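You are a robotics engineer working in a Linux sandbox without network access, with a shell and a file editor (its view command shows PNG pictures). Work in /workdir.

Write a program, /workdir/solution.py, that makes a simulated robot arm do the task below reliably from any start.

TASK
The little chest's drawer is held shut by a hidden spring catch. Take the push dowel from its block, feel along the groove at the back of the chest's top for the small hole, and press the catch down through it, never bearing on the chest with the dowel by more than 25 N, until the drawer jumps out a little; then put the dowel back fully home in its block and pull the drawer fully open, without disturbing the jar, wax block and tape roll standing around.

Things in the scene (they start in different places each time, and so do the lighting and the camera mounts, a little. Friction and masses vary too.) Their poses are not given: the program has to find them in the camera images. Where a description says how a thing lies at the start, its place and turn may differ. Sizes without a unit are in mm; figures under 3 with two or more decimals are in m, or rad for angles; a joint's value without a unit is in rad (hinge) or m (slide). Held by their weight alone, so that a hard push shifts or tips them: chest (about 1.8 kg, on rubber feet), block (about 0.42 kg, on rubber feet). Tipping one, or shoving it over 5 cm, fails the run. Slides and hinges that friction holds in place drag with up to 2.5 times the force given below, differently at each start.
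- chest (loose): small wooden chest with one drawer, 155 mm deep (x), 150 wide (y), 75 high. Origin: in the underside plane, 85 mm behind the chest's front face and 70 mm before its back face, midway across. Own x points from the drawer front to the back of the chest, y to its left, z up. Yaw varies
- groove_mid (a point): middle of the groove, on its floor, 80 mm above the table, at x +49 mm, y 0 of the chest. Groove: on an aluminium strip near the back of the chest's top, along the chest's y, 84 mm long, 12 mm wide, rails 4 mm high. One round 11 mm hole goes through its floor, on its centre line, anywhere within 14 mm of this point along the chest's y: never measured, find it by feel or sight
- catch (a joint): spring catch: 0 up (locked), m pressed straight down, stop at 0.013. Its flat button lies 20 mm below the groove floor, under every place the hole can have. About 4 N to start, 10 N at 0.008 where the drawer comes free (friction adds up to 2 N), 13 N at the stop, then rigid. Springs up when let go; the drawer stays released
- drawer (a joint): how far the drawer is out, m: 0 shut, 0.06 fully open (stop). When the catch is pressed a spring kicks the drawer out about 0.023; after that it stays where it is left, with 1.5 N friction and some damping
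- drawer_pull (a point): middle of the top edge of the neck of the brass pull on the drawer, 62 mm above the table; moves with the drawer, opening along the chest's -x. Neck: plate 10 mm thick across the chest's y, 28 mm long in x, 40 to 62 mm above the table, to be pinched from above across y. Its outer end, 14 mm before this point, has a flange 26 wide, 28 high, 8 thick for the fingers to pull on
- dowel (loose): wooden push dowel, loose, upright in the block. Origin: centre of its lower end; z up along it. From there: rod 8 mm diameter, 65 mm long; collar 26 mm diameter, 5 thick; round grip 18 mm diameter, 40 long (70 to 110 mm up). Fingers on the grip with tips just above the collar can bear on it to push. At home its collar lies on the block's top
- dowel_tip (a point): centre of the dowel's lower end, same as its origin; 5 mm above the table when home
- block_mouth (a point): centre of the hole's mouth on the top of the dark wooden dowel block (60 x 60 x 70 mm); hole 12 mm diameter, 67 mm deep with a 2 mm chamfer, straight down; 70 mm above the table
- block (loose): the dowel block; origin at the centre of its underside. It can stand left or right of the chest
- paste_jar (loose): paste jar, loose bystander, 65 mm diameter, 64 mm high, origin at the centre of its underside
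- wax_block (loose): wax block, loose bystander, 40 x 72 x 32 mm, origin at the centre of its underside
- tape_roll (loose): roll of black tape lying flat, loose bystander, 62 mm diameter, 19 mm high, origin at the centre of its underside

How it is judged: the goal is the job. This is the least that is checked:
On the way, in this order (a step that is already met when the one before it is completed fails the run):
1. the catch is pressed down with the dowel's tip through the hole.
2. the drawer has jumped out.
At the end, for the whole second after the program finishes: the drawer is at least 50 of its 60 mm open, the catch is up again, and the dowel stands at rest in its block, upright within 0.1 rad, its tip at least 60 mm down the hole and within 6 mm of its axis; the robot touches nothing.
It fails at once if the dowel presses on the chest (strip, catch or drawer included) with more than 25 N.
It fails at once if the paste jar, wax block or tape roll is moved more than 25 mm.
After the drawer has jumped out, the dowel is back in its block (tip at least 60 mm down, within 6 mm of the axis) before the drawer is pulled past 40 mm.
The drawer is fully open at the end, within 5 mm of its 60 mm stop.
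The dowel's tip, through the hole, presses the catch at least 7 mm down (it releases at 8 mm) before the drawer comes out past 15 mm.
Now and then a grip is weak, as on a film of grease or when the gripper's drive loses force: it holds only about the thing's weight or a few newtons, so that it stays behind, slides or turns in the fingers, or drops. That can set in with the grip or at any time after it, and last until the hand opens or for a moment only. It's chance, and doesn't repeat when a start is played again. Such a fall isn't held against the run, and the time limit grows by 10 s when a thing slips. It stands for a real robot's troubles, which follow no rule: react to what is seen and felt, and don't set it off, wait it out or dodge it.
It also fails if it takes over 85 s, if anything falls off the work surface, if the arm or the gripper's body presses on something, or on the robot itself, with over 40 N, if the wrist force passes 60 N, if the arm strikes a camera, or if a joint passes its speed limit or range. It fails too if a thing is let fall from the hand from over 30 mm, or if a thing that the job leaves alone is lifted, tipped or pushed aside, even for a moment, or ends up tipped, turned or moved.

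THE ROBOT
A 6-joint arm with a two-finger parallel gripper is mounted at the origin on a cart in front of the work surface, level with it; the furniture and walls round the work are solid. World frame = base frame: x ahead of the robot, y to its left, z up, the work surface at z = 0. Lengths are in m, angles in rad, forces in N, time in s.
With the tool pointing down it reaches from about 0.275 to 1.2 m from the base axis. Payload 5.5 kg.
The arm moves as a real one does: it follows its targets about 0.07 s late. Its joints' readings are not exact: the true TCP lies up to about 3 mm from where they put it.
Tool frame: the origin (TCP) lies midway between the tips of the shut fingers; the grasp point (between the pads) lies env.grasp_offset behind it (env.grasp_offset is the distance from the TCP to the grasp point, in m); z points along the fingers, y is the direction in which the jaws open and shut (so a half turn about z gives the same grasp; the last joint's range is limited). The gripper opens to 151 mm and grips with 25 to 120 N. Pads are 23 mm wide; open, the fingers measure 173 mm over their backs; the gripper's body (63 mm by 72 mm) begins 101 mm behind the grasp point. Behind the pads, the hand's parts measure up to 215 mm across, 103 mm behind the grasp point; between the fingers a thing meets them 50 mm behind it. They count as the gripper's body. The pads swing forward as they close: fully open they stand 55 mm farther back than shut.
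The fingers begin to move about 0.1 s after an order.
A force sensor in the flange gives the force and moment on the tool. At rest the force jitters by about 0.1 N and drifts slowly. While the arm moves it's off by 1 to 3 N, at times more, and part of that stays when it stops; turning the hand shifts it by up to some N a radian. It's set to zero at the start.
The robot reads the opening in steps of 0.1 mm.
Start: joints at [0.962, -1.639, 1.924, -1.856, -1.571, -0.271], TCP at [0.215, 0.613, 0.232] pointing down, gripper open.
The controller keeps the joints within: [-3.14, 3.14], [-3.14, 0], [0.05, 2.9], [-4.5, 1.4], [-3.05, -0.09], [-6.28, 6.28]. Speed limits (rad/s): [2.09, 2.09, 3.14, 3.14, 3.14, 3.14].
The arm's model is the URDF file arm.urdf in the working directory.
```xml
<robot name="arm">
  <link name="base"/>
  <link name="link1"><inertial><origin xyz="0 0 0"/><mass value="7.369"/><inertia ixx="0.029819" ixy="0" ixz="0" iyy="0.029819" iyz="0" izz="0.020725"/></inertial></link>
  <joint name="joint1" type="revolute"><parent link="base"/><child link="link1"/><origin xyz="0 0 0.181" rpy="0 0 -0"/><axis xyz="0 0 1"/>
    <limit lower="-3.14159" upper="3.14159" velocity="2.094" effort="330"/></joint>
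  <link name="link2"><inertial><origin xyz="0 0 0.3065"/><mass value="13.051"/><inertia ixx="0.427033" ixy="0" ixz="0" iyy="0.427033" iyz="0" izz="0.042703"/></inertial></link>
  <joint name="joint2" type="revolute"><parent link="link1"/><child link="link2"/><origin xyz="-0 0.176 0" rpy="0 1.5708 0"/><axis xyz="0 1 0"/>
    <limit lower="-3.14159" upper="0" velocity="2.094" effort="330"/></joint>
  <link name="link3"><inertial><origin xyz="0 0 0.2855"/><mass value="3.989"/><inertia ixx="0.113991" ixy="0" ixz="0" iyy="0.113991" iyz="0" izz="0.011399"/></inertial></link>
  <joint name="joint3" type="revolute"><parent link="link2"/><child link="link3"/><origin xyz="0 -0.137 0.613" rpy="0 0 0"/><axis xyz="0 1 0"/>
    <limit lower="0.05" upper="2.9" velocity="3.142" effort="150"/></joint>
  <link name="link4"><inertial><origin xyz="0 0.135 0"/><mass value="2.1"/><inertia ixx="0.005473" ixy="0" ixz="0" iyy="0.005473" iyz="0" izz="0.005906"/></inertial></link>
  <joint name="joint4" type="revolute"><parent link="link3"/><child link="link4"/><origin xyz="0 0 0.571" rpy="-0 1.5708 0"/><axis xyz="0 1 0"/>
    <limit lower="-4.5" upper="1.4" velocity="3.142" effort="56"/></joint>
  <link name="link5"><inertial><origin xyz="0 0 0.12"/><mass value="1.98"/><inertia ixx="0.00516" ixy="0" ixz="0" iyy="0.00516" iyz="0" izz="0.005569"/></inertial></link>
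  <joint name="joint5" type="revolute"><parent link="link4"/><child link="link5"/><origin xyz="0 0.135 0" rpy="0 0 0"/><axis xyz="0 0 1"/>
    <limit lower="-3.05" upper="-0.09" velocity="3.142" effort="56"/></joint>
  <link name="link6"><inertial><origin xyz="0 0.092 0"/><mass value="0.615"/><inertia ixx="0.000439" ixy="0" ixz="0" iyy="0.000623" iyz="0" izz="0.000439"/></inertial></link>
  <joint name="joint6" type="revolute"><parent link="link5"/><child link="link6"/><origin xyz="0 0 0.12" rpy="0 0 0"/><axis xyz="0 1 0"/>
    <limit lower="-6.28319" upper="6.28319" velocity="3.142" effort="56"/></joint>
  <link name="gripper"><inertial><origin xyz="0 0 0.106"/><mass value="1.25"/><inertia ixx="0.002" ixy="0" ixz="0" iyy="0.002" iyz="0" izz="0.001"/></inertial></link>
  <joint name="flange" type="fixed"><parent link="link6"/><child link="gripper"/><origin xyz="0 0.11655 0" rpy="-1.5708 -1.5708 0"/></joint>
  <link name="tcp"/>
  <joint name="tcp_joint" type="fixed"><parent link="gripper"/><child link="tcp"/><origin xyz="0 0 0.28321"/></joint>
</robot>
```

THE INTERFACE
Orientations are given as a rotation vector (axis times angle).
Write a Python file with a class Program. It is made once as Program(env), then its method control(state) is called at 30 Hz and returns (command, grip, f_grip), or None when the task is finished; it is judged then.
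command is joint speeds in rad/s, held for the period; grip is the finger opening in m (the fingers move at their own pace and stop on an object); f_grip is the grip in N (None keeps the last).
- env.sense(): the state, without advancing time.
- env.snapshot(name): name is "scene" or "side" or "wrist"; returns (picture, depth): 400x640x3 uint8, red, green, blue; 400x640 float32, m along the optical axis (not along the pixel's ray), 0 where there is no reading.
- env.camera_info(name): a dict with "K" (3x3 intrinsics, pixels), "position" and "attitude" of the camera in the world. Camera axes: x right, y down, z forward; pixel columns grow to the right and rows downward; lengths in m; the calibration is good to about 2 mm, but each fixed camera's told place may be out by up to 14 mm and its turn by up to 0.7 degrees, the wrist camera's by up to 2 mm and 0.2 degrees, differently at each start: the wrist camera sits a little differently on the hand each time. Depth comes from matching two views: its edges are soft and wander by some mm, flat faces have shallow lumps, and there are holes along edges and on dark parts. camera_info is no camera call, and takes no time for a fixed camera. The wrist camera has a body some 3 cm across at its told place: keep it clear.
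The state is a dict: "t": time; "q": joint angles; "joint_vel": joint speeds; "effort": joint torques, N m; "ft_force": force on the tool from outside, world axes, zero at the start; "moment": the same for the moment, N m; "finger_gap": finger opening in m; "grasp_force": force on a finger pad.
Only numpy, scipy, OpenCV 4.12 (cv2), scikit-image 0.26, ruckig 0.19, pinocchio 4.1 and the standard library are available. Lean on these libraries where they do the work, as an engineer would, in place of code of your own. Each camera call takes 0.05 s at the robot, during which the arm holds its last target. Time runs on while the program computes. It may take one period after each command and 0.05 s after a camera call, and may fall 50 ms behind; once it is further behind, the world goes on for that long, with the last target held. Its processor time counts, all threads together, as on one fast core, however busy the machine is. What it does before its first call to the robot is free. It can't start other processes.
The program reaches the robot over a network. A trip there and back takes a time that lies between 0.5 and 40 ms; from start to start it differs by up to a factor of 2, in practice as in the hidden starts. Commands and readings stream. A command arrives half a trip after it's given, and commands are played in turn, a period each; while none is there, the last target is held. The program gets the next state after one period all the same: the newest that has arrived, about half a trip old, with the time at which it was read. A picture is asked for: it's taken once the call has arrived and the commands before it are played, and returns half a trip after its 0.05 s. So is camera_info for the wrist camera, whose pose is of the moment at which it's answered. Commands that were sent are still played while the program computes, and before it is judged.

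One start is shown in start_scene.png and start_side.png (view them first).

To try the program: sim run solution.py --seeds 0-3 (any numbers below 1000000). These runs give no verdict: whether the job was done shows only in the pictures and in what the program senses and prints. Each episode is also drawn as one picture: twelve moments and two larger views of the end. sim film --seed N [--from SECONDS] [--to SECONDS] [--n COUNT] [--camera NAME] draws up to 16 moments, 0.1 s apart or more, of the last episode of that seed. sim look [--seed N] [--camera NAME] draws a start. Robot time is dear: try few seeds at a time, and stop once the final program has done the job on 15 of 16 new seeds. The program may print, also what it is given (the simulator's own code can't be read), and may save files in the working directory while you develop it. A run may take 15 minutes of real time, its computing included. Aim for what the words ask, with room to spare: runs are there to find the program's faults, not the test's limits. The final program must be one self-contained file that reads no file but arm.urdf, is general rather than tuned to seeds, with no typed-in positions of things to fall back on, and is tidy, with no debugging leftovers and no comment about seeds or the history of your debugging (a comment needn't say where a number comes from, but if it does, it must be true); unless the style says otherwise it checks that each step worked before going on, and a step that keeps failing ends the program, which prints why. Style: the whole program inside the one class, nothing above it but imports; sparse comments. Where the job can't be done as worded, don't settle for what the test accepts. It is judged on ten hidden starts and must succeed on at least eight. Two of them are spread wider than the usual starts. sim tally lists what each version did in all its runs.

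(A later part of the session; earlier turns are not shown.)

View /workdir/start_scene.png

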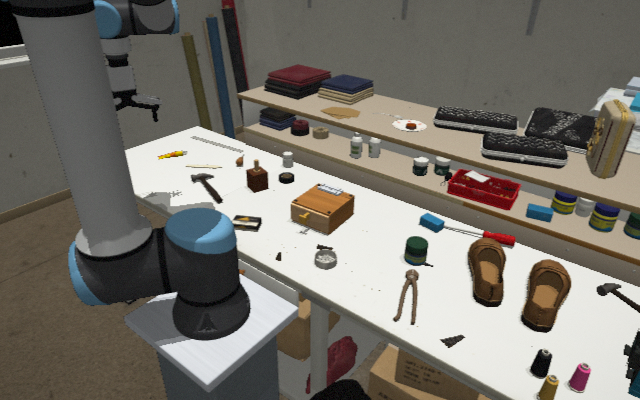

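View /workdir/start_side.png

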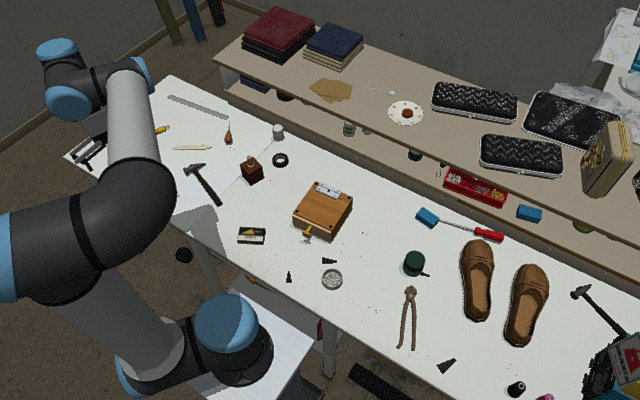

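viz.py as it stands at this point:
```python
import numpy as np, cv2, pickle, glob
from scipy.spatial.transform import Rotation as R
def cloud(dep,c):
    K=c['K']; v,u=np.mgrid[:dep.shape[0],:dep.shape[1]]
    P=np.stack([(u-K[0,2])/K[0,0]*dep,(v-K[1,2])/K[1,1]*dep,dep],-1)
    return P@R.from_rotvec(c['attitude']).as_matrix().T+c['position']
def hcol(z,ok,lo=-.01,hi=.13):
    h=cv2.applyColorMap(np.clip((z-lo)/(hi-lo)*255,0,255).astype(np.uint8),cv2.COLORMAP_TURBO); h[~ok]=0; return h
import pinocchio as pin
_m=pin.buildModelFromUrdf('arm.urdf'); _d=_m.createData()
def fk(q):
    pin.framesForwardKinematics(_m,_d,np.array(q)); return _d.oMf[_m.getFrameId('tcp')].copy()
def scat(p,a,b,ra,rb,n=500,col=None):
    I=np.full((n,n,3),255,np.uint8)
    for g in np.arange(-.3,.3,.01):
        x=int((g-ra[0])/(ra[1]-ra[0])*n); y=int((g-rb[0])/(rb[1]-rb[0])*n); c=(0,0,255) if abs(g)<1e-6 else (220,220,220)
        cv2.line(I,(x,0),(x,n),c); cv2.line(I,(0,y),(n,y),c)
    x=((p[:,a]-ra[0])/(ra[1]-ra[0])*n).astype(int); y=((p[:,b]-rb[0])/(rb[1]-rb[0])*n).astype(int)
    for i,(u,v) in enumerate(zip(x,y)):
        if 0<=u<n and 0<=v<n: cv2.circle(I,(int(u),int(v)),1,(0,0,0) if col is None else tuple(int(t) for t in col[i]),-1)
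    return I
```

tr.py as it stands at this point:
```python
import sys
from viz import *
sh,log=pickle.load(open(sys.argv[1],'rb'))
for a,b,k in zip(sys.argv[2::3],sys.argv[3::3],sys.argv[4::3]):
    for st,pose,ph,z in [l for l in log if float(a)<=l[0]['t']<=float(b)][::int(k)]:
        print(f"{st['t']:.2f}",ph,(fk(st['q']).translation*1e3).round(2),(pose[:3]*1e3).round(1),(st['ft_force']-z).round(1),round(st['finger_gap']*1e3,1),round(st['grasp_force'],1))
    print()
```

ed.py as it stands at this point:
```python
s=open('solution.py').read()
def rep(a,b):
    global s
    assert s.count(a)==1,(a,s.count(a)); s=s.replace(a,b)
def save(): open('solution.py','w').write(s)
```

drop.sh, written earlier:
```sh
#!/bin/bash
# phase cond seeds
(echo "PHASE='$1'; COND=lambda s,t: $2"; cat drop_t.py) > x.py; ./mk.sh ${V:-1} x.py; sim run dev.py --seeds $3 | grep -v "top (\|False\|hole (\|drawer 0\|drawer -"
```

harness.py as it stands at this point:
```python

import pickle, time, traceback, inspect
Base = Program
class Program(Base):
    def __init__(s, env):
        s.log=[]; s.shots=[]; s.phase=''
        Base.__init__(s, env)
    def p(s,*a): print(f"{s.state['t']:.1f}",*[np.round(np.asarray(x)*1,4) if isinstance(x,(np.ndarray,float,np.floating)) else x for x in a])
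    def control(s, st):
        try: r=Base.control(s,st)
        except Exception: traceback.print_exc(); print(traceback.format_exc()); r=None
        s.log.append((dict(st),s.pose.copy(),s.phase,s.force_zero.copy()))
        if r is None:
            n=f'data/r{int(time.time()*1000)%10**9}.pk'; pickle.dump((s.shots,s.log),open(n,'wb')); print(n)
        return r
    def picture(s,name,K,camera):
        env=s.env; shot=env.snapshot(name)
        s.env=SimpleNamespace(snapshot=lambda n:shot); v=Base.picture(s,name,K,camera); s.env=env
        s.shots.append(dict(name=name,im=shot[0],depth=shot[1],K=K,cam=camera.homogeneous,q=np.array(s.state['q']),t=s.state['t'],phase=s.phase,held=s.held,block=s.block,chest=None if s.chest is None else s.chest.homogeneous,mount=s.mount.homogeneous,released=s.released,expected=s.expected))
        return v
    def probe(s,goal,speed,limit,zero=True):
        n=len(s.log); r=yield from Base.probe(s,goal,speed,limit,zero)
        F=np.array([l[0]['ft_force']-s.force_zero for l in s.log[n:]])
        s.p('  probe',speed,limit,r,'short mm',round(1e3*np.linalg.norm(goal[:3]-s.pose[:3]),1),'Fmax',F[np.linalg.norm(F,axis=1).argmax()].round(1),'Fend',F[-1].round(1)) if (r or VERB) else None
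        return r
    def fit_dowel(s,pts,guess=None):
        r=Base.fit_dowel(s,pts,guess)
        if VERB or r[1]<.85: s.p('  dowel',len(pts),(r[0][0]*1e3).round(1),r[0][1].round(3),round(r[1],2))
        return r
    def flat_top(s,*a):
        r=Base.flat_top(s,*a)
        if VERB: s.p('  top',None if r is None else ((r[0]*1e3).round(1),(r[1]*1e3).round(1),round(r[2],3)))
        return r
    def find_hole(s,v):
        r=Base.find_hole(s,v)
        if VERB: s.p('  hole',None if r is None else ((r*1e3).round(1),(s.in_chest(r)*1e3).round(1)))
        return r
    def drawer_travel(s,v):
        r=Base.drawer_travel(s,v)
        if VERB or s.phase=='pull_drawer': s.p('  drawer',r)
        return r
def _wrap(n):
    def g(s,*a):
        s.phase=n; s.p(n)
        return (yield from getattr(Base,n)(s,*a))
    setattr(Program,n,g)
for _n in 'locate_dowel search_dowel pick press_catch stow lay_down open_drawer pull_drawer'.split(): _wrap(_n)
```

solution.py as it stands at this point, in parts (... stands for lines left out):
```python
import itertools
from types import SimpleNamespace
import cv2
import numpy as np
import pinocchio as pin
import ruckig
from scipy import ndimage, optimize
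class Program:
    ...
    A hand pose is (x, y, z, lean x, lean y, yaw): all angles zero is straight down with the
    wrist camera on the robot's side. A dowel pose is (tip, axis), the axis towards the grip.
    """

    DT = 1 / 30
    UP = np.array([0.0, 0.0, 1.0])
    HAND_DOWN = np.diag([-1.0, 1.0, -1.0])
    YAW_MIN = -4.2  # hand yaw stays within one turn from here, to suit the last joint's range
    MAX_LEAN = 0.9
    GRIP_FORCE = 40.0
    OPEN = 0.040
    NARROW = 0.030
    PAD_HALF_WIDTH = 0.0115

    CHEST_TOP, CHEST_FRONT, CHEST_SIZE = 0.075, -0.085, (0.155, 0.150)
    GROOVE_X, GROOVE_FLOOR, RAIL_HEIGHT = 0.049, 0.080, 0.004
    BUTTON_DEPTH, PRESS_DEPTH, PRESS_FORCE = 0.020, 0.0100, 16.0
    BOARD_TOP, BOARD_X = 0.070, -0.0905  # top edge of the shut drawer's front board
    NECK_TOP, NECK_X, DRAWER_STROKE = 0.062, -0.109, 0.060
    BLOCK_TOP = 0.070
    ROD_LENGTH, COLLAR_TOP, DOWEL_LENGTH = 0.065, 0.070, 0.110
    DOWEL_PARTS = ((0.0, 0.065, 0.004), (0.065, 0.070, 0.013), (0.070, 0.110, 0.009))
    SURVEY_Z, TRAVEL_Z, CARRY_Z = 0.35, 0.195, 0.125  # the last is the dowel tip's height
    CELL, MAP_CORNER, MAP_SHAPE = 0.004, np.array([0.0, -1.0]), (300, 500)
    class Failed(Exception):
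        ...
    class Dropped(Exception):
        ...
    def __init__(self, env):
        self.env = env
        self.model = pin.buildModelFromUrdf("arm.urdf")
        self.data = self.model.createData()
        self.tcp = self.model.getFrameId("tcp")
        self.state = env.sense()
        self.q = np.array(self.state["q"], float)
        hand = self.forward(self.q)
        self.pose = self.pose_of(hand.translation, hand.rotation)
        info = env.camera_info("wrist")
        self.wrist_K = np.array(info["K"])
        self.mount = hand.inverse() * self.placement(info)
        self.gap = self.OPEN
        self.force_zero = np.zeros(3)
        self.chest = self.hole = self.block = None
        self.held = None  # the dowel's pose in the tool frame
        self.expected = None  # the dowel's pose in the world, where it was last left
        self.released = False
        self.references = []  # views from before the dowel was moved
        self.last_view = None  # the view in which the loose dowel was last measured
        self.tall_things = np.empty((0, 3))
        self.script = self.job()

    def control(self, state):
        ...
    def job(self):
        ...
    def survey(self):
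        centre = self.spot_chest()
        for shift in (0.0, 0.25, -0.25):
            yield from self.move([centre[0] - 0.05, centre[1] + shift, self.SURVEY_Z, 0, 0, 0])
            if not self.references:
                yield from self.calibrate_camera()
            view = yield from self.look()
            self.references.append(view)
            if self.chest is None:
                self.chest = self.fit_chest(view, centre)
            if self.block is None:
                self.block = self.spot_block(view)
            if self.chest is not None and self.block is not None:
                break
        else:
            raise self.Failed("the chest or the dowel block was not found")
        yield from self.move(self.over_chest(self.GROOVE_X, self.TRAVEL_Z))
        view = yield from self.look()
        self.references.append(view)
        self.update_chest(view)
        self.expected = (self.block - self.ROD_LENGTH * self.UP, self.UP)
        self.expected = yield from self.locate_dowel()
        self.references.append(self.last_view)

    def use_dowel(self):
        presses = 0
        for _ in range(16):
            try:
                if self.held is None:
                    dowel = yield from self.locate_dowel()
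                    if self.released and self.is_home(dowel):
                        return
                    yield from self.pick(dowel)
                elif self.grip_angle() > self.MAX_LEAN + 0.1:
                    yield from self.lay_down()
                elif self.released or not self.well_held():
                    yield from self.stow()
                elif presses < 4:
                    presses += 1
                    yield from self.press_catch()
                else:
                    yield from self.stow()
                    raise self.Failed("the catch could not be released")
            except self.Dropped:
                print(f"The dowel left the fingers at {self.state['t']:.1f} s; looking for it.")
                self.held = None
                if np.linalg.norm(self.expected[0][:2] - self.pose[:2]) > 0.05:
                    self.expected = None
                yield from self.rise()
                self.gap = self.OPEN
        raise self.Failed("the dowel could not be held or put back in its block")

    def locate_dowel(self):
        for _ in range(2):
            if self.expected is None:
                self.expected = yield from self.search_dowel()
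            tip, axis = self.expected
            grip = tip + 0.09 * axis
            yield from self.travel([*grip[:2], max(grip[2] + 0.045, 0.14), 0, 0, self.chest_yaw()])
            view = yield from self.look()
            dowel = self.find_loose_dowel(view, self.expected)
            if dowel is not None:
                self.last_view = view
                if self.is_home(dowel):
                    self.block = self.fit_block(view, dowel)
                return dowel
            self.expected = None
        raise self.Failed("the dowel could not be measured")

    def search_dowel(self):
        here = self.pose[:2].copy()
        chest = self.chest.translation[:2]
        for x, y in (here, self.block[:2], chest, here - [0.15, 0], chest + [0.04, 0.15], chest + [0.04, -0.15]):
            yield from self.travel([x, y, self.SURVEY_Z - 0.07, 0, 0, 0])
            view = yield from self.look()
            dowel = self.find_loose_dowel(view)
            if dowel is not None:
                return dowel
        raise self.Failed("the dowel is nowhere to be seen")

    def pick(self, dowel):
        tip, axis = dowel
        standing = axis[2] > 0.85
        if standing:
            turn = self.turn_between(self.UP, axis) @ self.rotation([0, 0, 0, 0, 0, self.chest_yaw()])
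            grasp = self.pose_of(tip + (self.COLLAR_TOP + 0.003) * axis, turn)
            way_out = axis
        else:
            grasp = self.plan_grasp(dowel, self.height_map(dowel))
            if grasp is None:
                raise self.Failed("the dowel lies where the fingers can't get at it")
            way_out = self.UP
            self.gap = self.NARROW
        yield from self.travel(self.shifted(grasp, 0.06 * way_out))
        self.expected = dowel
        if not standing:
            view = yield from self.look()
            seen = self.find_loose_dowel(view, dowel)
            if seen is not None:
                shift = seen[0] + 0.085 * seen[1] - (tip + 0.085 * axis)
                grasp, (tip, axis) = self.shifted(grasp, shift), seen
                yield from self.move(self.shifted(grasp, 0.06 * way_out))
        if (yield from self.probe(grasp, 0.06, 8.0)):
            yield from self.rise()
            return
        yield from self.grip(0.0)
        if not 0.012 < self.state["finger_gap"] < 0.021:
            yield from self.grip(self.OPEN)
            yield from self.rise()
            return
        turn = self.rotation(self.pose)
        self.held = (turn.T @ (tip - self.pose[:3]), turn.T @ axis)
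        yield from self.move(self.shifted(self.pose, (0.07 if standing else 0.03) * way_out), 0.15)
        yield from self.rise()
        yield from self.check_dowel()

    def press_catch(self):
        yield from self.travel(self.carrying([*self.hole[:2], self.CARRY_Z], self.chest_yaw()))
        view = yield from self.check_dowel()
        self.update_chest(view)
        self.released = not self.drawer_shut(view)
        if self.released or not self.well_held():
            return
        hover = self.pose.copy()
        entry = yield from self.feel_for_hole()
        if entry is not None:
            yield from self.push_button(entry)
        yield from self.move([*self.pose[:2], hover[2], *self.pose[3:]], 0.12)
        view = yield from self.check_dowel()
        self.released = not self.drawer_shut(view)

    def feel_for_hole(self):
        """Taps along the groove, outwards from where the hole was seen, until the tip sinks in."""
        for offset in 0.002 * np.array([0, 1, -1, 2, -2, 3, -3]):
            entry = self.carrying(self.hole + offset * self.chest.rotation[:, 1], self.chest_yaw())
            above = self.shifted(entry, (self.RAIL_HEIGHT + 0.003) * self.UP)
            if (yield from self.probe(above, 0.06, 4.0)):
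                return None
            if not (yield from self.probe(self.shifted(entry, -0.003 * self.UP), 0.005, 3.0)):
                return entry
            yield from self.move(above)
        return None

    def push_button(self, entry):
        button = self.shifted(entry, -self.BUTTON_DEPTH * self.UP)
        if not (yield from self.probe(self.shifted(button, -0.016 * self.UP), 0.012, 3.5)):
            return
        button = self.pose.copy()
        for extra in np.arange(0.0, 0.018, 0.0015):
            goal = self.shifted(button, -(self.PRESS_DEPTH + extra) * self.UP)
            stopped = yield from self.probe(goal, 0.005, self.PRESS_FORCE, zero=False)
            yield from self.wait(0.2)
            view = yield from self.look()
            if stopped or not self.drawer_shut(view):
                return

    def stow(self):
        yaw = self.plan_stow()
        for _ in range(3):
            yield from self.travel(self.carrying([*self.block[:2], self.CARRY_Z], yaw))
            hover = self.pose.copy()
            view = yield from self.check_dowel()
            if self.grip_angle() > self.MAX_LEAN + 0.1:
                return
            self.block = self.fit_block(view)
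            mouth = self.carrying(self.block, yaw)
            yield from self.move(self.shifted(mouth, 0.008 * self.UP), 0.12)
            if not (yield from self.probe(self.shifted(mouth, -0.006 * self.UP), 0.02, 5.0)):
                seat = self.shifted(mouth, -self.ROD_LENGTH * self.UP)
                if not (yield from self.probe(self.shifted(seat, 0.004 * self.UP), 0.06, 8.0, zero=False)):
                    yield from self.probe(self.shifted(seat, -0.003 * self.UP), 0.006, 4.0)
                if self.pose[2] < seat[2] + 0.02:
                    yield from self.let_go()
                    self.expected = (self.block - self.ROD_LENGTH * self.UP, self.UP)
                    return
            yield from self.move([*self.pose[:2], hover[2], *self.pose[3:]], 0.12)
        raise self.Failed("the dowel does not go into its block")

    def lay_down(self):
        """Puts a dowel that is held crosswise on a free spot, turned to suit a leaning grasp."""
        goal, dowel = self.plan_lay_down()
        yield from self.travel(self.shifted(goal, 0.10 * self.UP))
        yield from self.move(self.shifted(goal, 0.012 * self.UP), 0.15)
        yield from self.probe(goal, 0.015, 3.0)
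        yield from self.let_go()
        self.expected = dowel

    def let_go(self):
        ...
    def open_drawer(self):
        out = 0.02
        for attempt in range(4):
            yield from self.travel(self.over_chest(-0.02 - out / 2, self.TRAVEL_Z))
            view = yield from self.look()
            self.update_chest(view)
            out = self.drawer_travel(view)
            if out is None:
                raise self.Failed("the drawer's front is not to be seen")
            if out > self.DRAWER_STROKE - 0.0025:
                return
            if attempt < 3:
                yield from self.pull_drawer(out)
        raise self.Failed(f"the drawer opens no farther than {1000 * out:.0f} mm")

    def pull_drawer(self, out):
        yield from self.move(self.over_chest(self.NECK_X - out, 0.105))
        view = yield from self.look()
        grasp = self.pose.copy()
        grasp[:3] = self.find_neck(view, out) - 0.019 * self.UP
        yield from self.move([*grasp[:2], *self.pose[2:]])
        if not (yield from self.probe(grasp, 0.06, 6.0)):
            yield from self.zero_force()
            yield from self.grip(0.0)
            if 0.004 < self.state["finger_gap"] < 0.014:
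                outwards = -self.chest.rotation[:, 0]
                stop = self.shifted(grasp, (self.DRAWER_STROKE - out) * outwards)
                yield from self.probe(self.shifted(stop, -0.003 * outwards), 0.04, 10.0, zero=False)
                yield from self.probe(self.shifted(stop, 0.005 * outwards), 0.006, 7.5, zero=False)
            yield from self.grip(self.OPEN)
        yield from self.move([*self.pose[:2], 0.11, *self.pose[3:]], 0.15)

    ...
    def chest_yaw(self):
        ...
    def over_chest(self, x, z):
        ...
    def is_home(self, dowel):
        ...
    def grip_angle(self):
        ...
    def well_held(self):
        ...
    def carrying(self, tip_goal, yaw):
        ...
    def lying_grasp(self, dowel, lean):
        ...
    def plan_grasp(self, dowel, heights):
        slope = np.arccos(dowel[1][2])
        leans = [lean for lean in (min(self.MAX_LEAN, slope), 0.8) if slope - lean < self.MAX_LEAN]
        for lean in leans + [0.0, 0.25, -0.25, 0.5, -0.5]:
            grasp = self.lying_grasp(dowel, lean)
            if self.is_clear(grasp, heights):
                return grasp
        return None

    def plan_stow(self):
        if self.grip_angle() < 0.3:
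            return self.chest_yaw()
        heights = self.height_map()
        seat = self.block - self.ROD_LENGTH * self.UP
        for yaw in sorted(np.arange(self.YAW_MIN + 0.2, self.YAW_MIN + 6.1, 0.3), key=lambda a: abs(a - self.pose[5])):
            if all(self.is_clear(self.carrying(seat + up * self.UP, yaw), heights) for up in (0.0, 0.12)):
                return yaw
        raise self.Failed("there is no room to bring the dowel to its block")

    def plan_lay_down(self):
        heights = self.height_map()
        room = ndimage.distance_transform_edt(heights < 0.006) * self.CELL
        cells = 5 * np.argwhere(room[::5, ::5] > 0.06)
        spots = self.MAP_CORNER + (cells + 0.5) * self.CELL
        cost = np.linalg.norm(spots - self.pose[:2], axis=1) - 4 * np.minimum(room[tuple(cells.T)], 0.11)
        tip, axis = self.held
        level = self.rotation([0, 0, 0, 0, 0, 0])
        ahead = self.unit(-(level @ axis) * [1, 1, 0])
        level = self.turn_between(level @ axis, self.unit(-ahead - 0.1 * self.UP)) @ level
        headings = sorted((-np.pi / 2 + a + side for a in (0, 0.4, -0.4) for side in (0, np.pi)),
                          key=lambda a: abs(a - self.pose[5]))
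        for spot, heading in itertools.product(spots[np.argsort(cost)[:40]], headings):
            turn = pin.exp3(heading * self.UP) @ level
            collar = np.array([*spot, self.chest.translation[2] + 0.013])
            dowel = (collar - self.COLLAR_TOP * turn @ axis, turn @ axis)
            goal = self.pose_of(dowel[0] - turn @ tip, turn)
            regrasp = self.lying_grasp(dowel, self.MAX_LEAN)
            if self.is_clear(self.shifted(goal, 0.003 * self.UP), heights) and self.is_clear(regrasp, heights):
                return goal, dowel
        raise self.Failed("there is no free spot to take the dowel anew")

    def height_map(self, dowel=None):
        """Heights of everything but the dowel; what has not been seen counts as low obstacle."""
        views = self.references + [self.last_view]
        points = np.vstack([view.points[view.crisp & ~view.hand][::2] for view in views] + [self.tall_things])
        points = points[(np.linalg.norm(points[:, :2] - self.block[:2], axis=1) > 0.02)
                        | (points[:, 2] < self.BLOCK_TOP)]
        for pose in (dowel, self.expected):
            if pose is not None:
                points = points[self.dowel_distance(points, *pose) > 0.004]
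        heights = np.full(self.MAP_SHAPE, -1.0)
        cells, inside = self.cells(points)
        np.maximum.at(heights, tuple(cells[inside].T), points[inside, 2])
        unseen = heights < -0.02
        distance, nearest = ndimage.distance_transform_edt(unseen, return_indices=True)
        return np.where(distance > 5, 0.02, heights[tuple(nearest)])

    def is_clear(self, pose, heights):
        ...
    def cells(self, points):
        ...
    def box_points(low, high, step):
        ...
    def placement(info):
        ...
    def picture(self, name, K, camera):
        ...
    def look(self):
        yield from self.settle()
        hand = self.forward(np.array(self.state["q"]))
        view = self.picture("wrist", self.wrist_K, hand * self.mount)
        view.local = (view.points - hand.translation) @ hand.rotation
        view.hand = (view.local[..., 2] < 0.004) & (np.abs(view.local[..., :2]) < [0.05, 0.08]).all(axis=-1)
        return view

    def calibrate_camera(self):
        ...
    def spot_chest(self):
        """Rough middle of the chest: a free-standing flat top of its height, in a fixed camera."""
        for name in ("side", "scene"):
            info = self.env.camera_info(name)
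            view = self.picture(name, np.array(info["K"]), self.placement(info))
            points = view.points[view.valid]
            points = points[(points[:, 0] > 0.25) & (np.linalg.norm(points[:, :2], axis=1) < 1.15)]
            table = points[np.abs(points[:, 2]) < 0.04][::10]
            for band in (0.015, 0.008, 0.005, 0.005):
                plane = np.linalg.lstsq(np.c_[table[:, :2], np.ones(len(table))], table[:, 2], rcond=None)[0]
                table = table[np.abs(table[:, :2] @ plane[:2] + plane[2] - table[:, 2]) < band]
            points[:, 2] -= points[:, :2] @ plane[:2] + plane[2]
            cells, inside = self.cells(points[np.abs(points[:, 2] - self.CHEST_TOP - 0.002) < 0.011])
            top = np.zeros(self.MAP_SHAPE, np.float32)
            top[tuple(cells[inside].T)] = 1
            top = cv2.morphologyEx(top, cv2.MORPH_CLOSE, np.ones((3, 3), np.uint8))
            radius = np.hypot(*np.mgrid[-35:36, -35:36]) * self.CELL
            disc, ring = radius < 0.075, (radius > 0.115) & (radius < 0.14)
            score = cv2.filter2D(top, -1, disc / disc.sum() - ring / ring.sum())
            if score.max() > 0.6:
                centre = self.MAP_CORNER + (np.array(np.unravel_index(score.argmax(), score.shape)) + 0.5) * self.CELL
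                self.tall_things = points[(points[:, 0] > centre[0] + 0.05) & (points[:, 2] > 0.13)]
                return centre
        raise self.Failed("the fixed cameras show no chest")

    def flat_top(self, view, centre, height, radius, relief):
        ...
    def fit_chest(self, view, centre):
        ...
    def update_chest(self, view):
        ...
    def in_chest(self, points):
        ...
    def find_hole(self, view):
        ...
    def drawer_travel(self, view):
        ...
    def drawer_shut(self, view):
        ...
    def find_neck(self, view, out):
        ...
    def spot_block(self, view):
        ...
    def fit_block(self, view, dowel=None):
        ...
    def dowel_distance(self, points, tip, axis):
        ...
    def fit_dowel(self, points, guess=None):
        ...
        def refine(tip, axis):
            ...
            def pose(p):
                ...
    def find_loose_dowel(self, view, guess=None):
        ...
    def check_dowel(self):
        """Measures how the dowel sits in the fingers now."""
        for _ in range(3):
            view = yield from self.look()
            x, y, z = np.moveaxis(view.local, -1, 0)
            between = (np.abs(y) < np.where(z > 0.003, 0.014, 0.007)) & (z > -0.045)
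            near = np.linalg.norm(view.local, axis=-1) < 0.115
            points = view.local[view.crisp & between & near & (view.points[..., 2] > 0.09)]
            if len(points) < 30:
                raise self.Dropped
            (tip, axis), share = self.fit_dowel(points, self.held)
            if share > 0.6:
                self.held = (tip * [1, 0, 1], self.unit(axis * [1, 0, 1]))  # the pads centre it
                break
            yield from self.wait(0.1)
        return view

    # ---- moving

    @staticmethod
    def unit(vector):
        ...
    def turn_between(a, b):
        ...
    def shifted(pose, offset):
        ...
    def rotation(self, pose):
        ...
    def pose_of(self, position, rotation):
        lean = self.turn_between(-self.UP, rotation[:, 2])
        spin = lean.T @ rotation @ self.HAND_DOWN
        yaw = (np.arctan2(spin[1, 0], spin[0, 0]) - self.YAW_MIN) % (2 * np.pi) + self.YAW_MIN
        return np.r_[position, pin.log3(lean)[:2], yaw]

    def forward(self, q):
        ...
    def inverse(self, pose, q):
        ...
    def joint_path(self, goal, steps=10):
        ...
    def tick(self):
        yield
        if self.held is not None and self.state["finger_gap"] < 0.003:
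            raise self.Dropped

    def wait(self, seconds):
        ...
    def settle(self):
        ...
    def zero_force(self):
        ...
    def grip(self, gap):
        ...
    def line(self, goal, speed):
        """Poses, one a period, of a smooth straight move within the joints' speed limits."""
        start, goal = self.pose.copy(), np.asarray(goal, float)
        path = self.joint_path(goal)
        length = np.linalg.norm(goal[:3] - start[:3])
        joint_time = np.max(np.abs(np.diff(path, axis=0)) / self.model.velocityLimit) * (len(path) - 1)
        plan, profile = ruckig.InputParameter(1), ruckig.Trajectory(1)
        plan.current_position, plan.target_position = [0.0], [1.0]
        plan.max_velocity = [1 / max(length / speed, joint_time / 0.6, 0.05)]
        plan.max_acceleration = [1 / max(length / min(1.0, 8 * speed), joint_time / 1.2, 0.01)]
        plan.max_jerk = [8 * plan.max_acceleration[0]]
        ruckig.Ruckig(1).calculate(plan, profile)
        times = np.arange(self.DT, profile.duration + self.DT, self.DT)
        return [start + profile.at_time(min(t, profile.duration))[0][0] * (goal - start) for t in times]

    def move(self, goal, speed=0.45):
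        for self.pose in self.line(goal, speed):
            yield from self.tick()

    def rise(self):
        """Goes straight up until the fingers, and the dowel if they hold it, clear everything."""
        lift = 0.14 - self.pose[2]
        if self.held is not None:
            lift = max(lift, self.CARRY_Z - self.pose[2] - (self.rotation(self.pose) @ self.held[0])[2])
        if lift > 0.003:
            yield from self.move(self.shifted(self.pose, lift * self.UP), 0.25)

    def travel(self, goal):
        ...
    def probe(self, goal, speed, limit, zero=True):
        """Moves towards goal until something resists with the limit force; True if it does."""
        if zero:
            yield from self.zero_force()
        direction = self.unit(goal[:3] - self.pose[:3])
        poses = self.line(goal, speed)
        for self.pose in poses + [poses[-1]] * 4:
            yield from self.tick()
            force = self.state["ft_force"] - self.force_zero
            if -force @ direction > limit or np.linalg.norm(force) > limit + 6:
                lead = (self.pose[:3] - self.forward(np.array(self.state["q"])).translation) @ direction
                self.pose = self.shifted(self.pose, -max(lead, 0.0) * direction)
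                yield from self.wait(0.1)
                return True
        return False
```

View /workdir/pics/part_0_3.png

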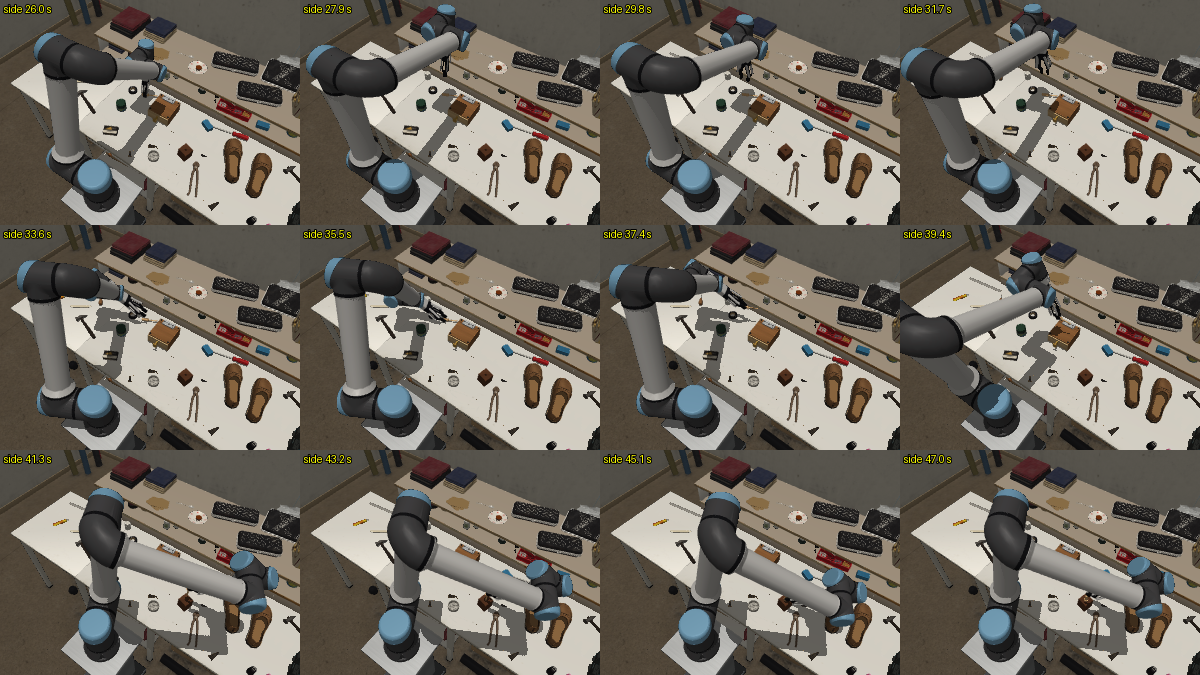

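```bash
cd /workdir; cat > weak.py <<'E'
import sys
from viz import *
for f in sys.argv[1:]:
    sh,log=pickle.load(open(f,'rb')); run=[]
    for st,pose,ph,z in log+[(dict(finger_gap=1,grasp_force=0),0,0,0)]:
        if .004<st['finger_gap']<.0195 and st['grasp_force']<30: run.append((st['t'],ph,st['grasp_force'],st['finger_gap']))
        else:
            if len(run)>4: print(f,round(run[0][0],1),round(run[-1][0],1),run[0][1],run[-1][1],np.round([r[2] for r in run[::max(1,len(run)//8)]],1),np.round([r[3]*1e3 for r in run[::max(1,len(run)//4)]],1))
            run=[]
E
python weak.py data/r*.pk; python tr.py data/r215399551.pk 16.4 18 2 | cut -d' ' -f1,3-
```

```text
data/r215287646.pk 8.8 26.1 pick stow [23.3 17.8 17.8 17.8 19.5 17.6 17.6 17.6 20.4] [16.7 17.  17.2 17.  17. ]
data/r215344141.pk 8.3 8.6 pick pick [9.2 2.9 1.9 1.7 1.6 1.4 1.2 1.  0.8 1.  0.  0. ] [17.4 17.8 17.8 17.7]
data/r215344141.pk 11.7 12.0 pick pick [9.3 3.7 2.8 2.6 2.3 2.  1.7 1.4 1.3 1.8 0.  0. ] [17.4 17.8 17.8 17.6]
data/r215399551.pk 12.1 27.4 press_catch stow [16.9  9.8  9.8 10.   7.8  9.7  9.7  9.7] [17.  17.4 17.8 17.4]
16.43 [701.94 -79.88 143.59] [702.  -79.9 142.4] [ 0.   0.3 -0.6] 17.4 9.8
16.49 [701.94 -79.88 142.79] [702.  -79.9 141.6] [ 0.  -0.3 -1. ] 17.4 9.8
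16.56 [701.94 -79.89 141.99] [702.  -79.9 140.8] [-0.1 -0.1 -0.9] 17.4 9.8
16.62 [701.94 -79.88 141.19] [702.  -79.9 140. ] [ 0.   0.  -0.9] 17.4 9.8
16.69 [701.94 -79.88 140.39] [702.  -79.9 139.2] [-0.2 -0.1 -0.5] 17.4 9.8
16.76 [701.94 -79.88 139.59] [702.  -79.9 138.4] [-0.6  0.2 -0.8] 17.4 9.8
16.82 [701.94 -79.88 138.79] [702.  -79.9 137.6] [-0.6  0.1 -1. ] 17.4 9.8
16.89 [701.94 -79.88 137.99] [702.  -79.9 136.8] [-0.1  0.4 -0.6] 17.4 9.8
16.96 [701.94 -79.88 137.19] [702.  -79.9 136. ] [ 0.1  0.1 -0.9] 17.4 9.8
17.02 [701.94 -79.89 136.39] [702.  -79.9 135.2] [-0.1 -0.1 -0.6] 17.4 9.8
17.09 [701.94 -79.88 135.59] [702.  -79.9 134.4] [ 0.   0.2 -0.7] 17.4 9.8
17.16 [701.94 -79.88 134.79] [702.  -79.9 133.6] [-0.1 -0.8 -0.6] 17.4 9.8
17.23 [702.01 -79.91 134.07] [702.  -79.9 132.8] [-0.3 -0.3  0.8] 17.4 10.0
17.29 [702.06 -79.92 133.33] [702.  -79.9 132. ] [-0.4 -0.4  0.7] 17.4 10.0
17.36 [702.06 -79.92 132.53] [702.  -79.9 131.2] [-0.3 -0.2  0.4] 17.4 9.9
17.43 [702.06 -79.92 131.74] [702.  -79.9 130.4] [-0.3 -0.2  0.5] 17.4 9.8
17.49 [702.32 -80.02 131.22] [702.  -79.9 131.4] [0.4 0.1 7. ] 17.6 11.0
17.56 [702.34 -80.03 131.52] [702.  -79.9 131.4] [ 0.5 -0.2  0.4] 17.6 6.7
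17.62 [702.14 -79.96 131.55] [702.  -79.9 131.3] [ 0.6 -0.1  0.3] 17.6 6.6
17.69 [702.13 -79.95 131.53] [702.  -79.9 131.1] [ 0.7 -0.2  0.8] 17.6 6.7
17.76 [702.18 -79.97 131.48] [702.  -79.9 130.8] [0.8 0.  2.2] 17.5 9.4
17.82 [702.29 -80.   131.37] [702.  -79.9 130.5] [0.5 0.2 3.9] 17.5 10.7
17.89 [702.46 -80.06 131.24] [702.  -79.9 130.2] [0.4 0.1 6.4] 17.5 12.2
17.96 [702.63 -80.11 131.13] [702.  -79.9 129.8] [0.6 0.4 7.5] 17.5 12.9
```

```bash
cd /workdir; python - <<'E'
from ed import *
rep("    YAW_MIN = -4.2  # hand yaw stays within one turn from here, to suit the last joint's range\n","    YAW_RANGE = (-5.2, 1.9)  # suits the last joint's range\n")
rep("""    NARROW = 0.030
""","""    NARROW = 0.030
    CREEP = 0.006  # slow enough to run into something rigid
""")
rep("""        self.released = False
""","""        self.loosened = False  # the grip has slackened since the dowel was last measured
        self.released = False
""")
rep("""        self.last_view = None  # the view in which the loose dowel was last measured
        self.tall_things = np.empty((0, 3))
""","""        self.last_view = None
        self.obstacles = []  # point clouds of all but the dowel
        self.x_limit = np.inf  # keeps the hand off the furniture behind the chest
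""")
rep("""        self.references.append(self.last_view)
""","""        self.references.append(self.last_view)
        for view in self.references:
            self.note_obstacles(view, self.expected)
""")
rep("""            yield from self.travel([*grip[:2], max(grip[2] + 0.045, 0.14), 0, 0, self.chest_yaw()])
            view = yield from self.look()
            dowel = self.find_loose_dowel(view, self.expected)
            if dowel is not None:
                self.last_view = view
                if self.is_home(dowel):
                    self.block = self.fit_block(view, dowel)
                return dowel
""","""            yield from self.travel([min(grip[0], self.x_limit), grip[1], max(grip[2] + 0.045, 0.14),
                                    0, 0, self.chest_yaw()])
            view = yield from self.look()
            dowel = self.find_loose_dowel(view, self.expected)
            if dowel is not None:
                if self.is_home(dowel):
                    self.block = self.fit_block(view, dowel)
                else:
                    self.note_obstacles(view, dowel)
                return dowel
""")
rep("""            yield from self.travel([x, y, self.SURVEY_Z - 0.07, 0, 0, 0])
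            view = yield from self.look()
            dowel = self.find_loose_dowel(view)
            if dowel is not None:
                return dowel
""","""            yield from self.travel([min(x, self.x_limit), y, self.SURVEY_Z - 0.07, 0, 0, 0])
            view = yield from self.look()
            dowel = self.find_loose_dowel(view)
            if dowel is not None:
                return dowel
""")
import ed
a=ed.s.index("    def pick(self, dowel):"); b=ed.s.index("    def press_catch")
ed.s=ed.s[:a]+'''    def pick(self, dowel):
        tip, axis = self.expected = dowel
        if axis[2] > 0.85:
            turn = self.turn_between(self.UP, axis) @ self.rotation([0, 0, 0, 0, 0, self.chest_yaw()])
            grasp = self.pose_of(tip + (self.COLLAR_TOP + 0.003) * axis, turn)
            way_out = 0.06 * axis
        else:
            self.gap = self.NARROW
            way_out = 0.06 * self.UP
            heights = self.height_map()
            yield from self.travel(self.shifted(self.plan_grasp(dowel, heights), way_out))
            view = yield from self.look()
            tip, axis = self.expected = self.find_loose_dowel(view, dowel) or dowel
            grasp = self.plan_grasp(self.expected, heights)
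        above = self.shifted(grasp, way_out)
        yield from self.travel(above)
        if not (yield from self.probe(grasp, 0.06, 8.0)):
            yield from self.grip(0.0)
            if 0.012 < self.state["finger_gap"] < 0.021:
                turn = self.rotation(self.pose)
                self.held = (turn.T @ (tip - self.pose[:3]), turn.T @ axis)
            else:
                yield from self.grip(self.OPEN)
        yield from self.move(above, 0.2)
        yield from self.rise()
        if self.held is not None:
            yield from self.check_dowel()

'''+ed.s[b:]
rep("(self.RAIL_HEIGHT + 0.003) * self.UP","(self.RAIL_HEIGHT + 0.002) * self.UP")
rep("-0.003 * self.UP), 0.005, 3.0)","-0.005 * self.UP), self.CREEP, 3.0)")
rep("""        if not (yield from self.probe(self.shifted(button, -0.016 * self.UP), 0.012, 3.5)):
            return
""","""        touched = yield from self.probe(self.shifted(button, -0.016 * self.UP), 0.012, 3.5)
        if not touched or self.pose[2] > button[2] + 0.010:
            return
""")
rep("-0.003 * self.UP), 0.006, 4.0)","-0.003 * self.UP), self.CREEP, 4.0)")
rep("outwards), 0.006, 7.5","outwards), self.CREEP, 7.5")
rep("""        yield from self.let_go()
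        self.expected = dowel
""","""        yield from self.let_go()
        yield from self.pick(dowel)
""")
rep("""            if out > self.DRAWER_STROKE - 0.0025:""","""            if out < 0.006:
                raise self.Failed("the drawer is still shut")
            if out > self.DRAWER_STROKE - 0.0025:""")
rep("""                return grasp
        return None
""","""                return grasp
        raise self.Failed("the dowel lies where the fingers can't get at it")
""")
rep("""        for yaw in sorted(np.arange(self.YAW_MIN + 0.2, self.YAW_MIN + 6.1, 0.3), key=lambda a: abs(a - self.pose[5])):
""","""        for yaw in sorted(np.arange(*self.YAW_RANGE, 0.3), key=lambda a: abs(a - self.pose[5] / 2)):
""")
a=ed.s.index("    def plan_lay_down"); b=ed.s.index("        heights = np.full(self.MAP_SHAPE")
ed.s=ed.s[:a]+'''    def plan_lay_down(self):
        heights = self.height_map()
        room = ndimage.distance_transform_edt(heights < 0.006) * self.CELL
        cells = 6 * np.argwhere(room[::6, ::6] > 0.055)
        options = []
        for cell, yaw in itertools.product(cells, np.arange(*self.YAW_RANGE, 0.4)):
            spot = self.MAP_CORNER + (cell + 0.5) * self.CELL
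            effort = np.linalg.norm(spot - self.pose[:2]) + 0.1 * abs(yaw - self.pose[5]) + 0.3 * abs(np.cos(yaw))
            if spot[0] < self.x_limit - 0.04:
                options.append((effort - 4 * min(room[tuple(cell)], 0.1), *spot, yaw))
        tip, axis = self.held
        for _, x, y, yaw in sorted(options)[:600]:
            turn = self.rotation([0, 0, 0, 0, 0, yaw])
            lying = self.unit(self.unit(turn @ axis * [1, 1, 0]) - 0.1 * self.UP)  # on collar and grip end
            turn = self.turn_between(turn @ axis, lying) @ turn
            dowel = (np.array([x, y, self.chest.translation[2] + 0.013]) - self.COLLAR_TOP * lying, lying)
            goal = self.pose_of(dowel[0] - turn @ tip, turn)
            if (self.is_clear(self.lying_grasp(dowel, self.MAX_LEAN), heights)
                    and self.is_clear(self.shifted(goal, 0.003 * self.UP), heights)):
                return goal, dowel
        raise self.Failed("there is no free spot to take the dowel anew")

    def note_obstacles(self, view, dowel):
        points = view.points[view.crisp & ~view.hand][::2]
        near = np.linalg.norm(points - dowel[0], axis=1) < 0.13
        near[near] = self.dowel_distance(points[near], *dowel) < 0.005
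        self.obstacles.append(points[~near])

    def height_map(self):
        """Heights of the obstacles; what has not been seen counts as a low one."""
        points = np.vstack(self.obstacles)
'''+ed.s[b:]
rep("""        hand = self.forward(np.array(self.state["q"]))
        view = self.picture(""","""        hand = self.forward(np.array(self.state["q"]))
        view = self.last_view = self.picture(""")
rep("""                self.tall_things = points[(points[:, 0] > centre[0] + 0.05) & (points[:, 2] > 0.13)]
""","""                behind = points[(points[:, 0] > centre[0] + 0.05) & (points[:, 2] > 0.13)]
                self.obstacles.append(behind)
                if len(behind) > 500:
                    self.x_limit = np.percentile(behind[:, 0], 2) - 0.07
""")
rep("""                self.held = (tip * [1, 0, 1], self.unit(axis * [1, 0, 1]))  # the pads centre it
""","""                self.held = (tip * [1, 0, 1], self.unit(axis * [1, 0, 1]))  # the pads centre it
                self.loosened = False
""")
rep("""        yaw = (np.arctan2(spin[1, 0], spin[0, 0]) - self.YAW_MIN) % (2 * np.pi) + self.YAW_MIN
        return np.r_[position, pin.log3(lean)[:2], yaw]
""","""        yaws = np.arctan2(spin[1, 0], spin[0, 0]) - np.array([0, 2 * np.pi])
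        yaws = yaws[(yaws > self.YAW_RANGE[0]) & (yaws < self.YAW_RANGE[1])]
        return np.r_[position, pin.log3(lean)[:2], yaws[np.abs(yaws - self.pose[5]).argmin()]]
""")
rep("""        self.pose = self.pose_of(hand.translation, hand.rotation)
""","""        self.pose = np.zeros(6)
        self.pose = self.pose_of(hand.translation, hand.rotation)
""")
rep("""        if self.held is not None and self.state["finger_gap"] < 0.003:
            raise self.Dropped
""","""        if self.held is not None:
            self.loosened |= self.state["grasp_force"] < 0.15 * self.GRIP_FORCE
            if self.state["finger_gap"] < 0.003:
                raise self.Dropped
""")
rep("joint_time / 0.6, 0.05","joint_time / 0.7, 0.05")
rep("joint_time / 1.2, 0.01","joint_time / 1.5, 0.01")
rep("""        for self.pose in self.line(goal, speed):
""","""        for pose in self.line(goal, speed):
            self.pose = pose
""")
rep("""        for self.pose in poses + [poses[-1]] * 4:
""","""        for pose in poses + [poses[-1]] * 4:
            self.pose = pose
""")
rep("""                yield from self.wait(0.1)
                return True
""","""                yield from self.wait(0.1)
                return True
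            gripping_again = self.loosened and self.state["grasp_force"] > 0.5 * self.GRIP_FORCE
            if gripping_again and speed > 2 * self.CREEP and np.linalg.norm(goal[:3] - pose[:3]) > 0.001:
                return (yield from self.probe(goal, 2 * self.CREEP, limit, zero=False))
""")
rep("""        self.held = None
        yield from self.grip(self.NARROW)""","""        self.held, self.loosened = None, False
        yield from self.grip(self.NARROW)""")
rep("""                self.held = None
                if np""","""                self.held, self.loosened = None, False
                if np""")
ed.save()
E
sed -i 's/,released=s.released//' /dev/null 2>/dev/null
V=1 ./drop.sh press_catch "t>1.7" 5 | grep -v "dowel 7"; V=1 ./drop.sh press_catch "s.pose[2]<.128" 6 | grep -v "dowel 7";
```

```text
seed 5: ran (45.4 s, 0.07 s of it while the program computed)
  peaks (forces smoothed over 0.04 s; joint_speed as a share of its limit): {'wrist_N': 12.28, 'joint_speed': 0.67}
  printed:
    3.9 locate_dowel
    5.2   dowel 522 [531.4 167.1   5.2] [0.002 0.003 1.   ] 0.98
    5.2 locate_dowel
    5.7   dowel 500 [530.6 167.    5.2] [0.009 0.01  1.   ] 0.98
    5.7 pick
    9.5 press_catch
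    11.3 FORCED DROP [ 0.6744 -0.0097  0.1835  0.0007  0.0064 -0.1092]
    11.7   probe 0.06 4.0 True short mm 10.0 Fmax [ 1.3  1.8 10. ] Fend [-0.8  0.7  5.3]
    The dowel left the fingers at 11.7 s; looking for it.
    11.7 locate_dowel
    11.7 search_dowel
    12.7   dowel 252 [674.  -12.1  61.3] [0.036 0.152 0.988] 0.98
    13.7   dowel 468 [674.9 -11.1  61.3] [0.027 0.141 0.99 ] 0.99
    13.7 pick
    17.5 press_catch
    23.3   probe 0.012 3.5 True short mm 15.9 Fmax [-1.6  0.5  8.5] Fend [-1.7  0.5  6. ]
    27.1 stow
    27.1    plan_stow 0.0 -0.1108
    32.6   probe 0.006 4.0 True short mm 3.2 Fmax [-4.2 -0.4 11.3] Fend [-3.3 -0.1  7.1]
    33.7 locate_dowel
    34.2   dowel 510 [529.6 167.3   5.2] [-0.001  0.01   1.   ] 0.98
    34.2 open_drawer
    35.4 pull_drawer
    41.2   probe 0.006 7.5 True short mm 5.0 Fmax [ 8.7 -0.9 -5.4] Fend [ 3.3 -0.5 -0.3]
    Done at 44.0 s.
    data/r216030190.pk
seed 5 drawn, picture: /workdir/pics/film_19_5.png
1 run
seed 6: ran (40.26 s, 0.06 s of it while the program computed)
  peaks (forces smoothed over 0.04 s; joint_speed as a share of its limit): {'wrist_N': 12.3, 'joint_speed': 0.67}
  printed:
    3.9 locate_dowel
    5.5   dowel 528 [557.6 260.1   8.7] [0.006 0.007 1.   ] 0.97
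    5.5 locate_dowel
    6.0   dowel 490 [558.  260.8   8.7] [ 0.007 -0.01   1.   ] 0.99
    6.0 pick
    9.9 press_catch
    16.4   probe 0.012 3.5 True short mm 15.6 Fmax [-0.5  0.3  8.6] Fend [-0.8  0.4  7.2]
    18.3 FORCED DROP [ 6.449e-01 -7.510e-02  1.279e-01  1.000e-04  2.300e-03 -5.890e-02]
    21.1 stow
    21.1    plan_stow 0.0 -0.0589
    27.0   probe 0.006 4.0 True short mm 3.0 Fmax [-2.7 -0.5  7.8] Fend [-3.  -0.6  7.1]
    28.1 locate_dowel
    28.6   dowel 501 [556.8 259.9   8.9] [0.007 0.001 1.   ] 0.98
    28.6 open_drawer
    30.1 pull_drawer
    36.0   probe 0.006 7.5 True short mm 4.2 Fmax [ 9.5  3.  -3.4] Fend [ 5.6  3.1 -1.6]
    Done at 38.8 s.
    data/r216144412.pk
seed 6 drawn, picture: /workdir/pics/film_20_6.png
1 run
```

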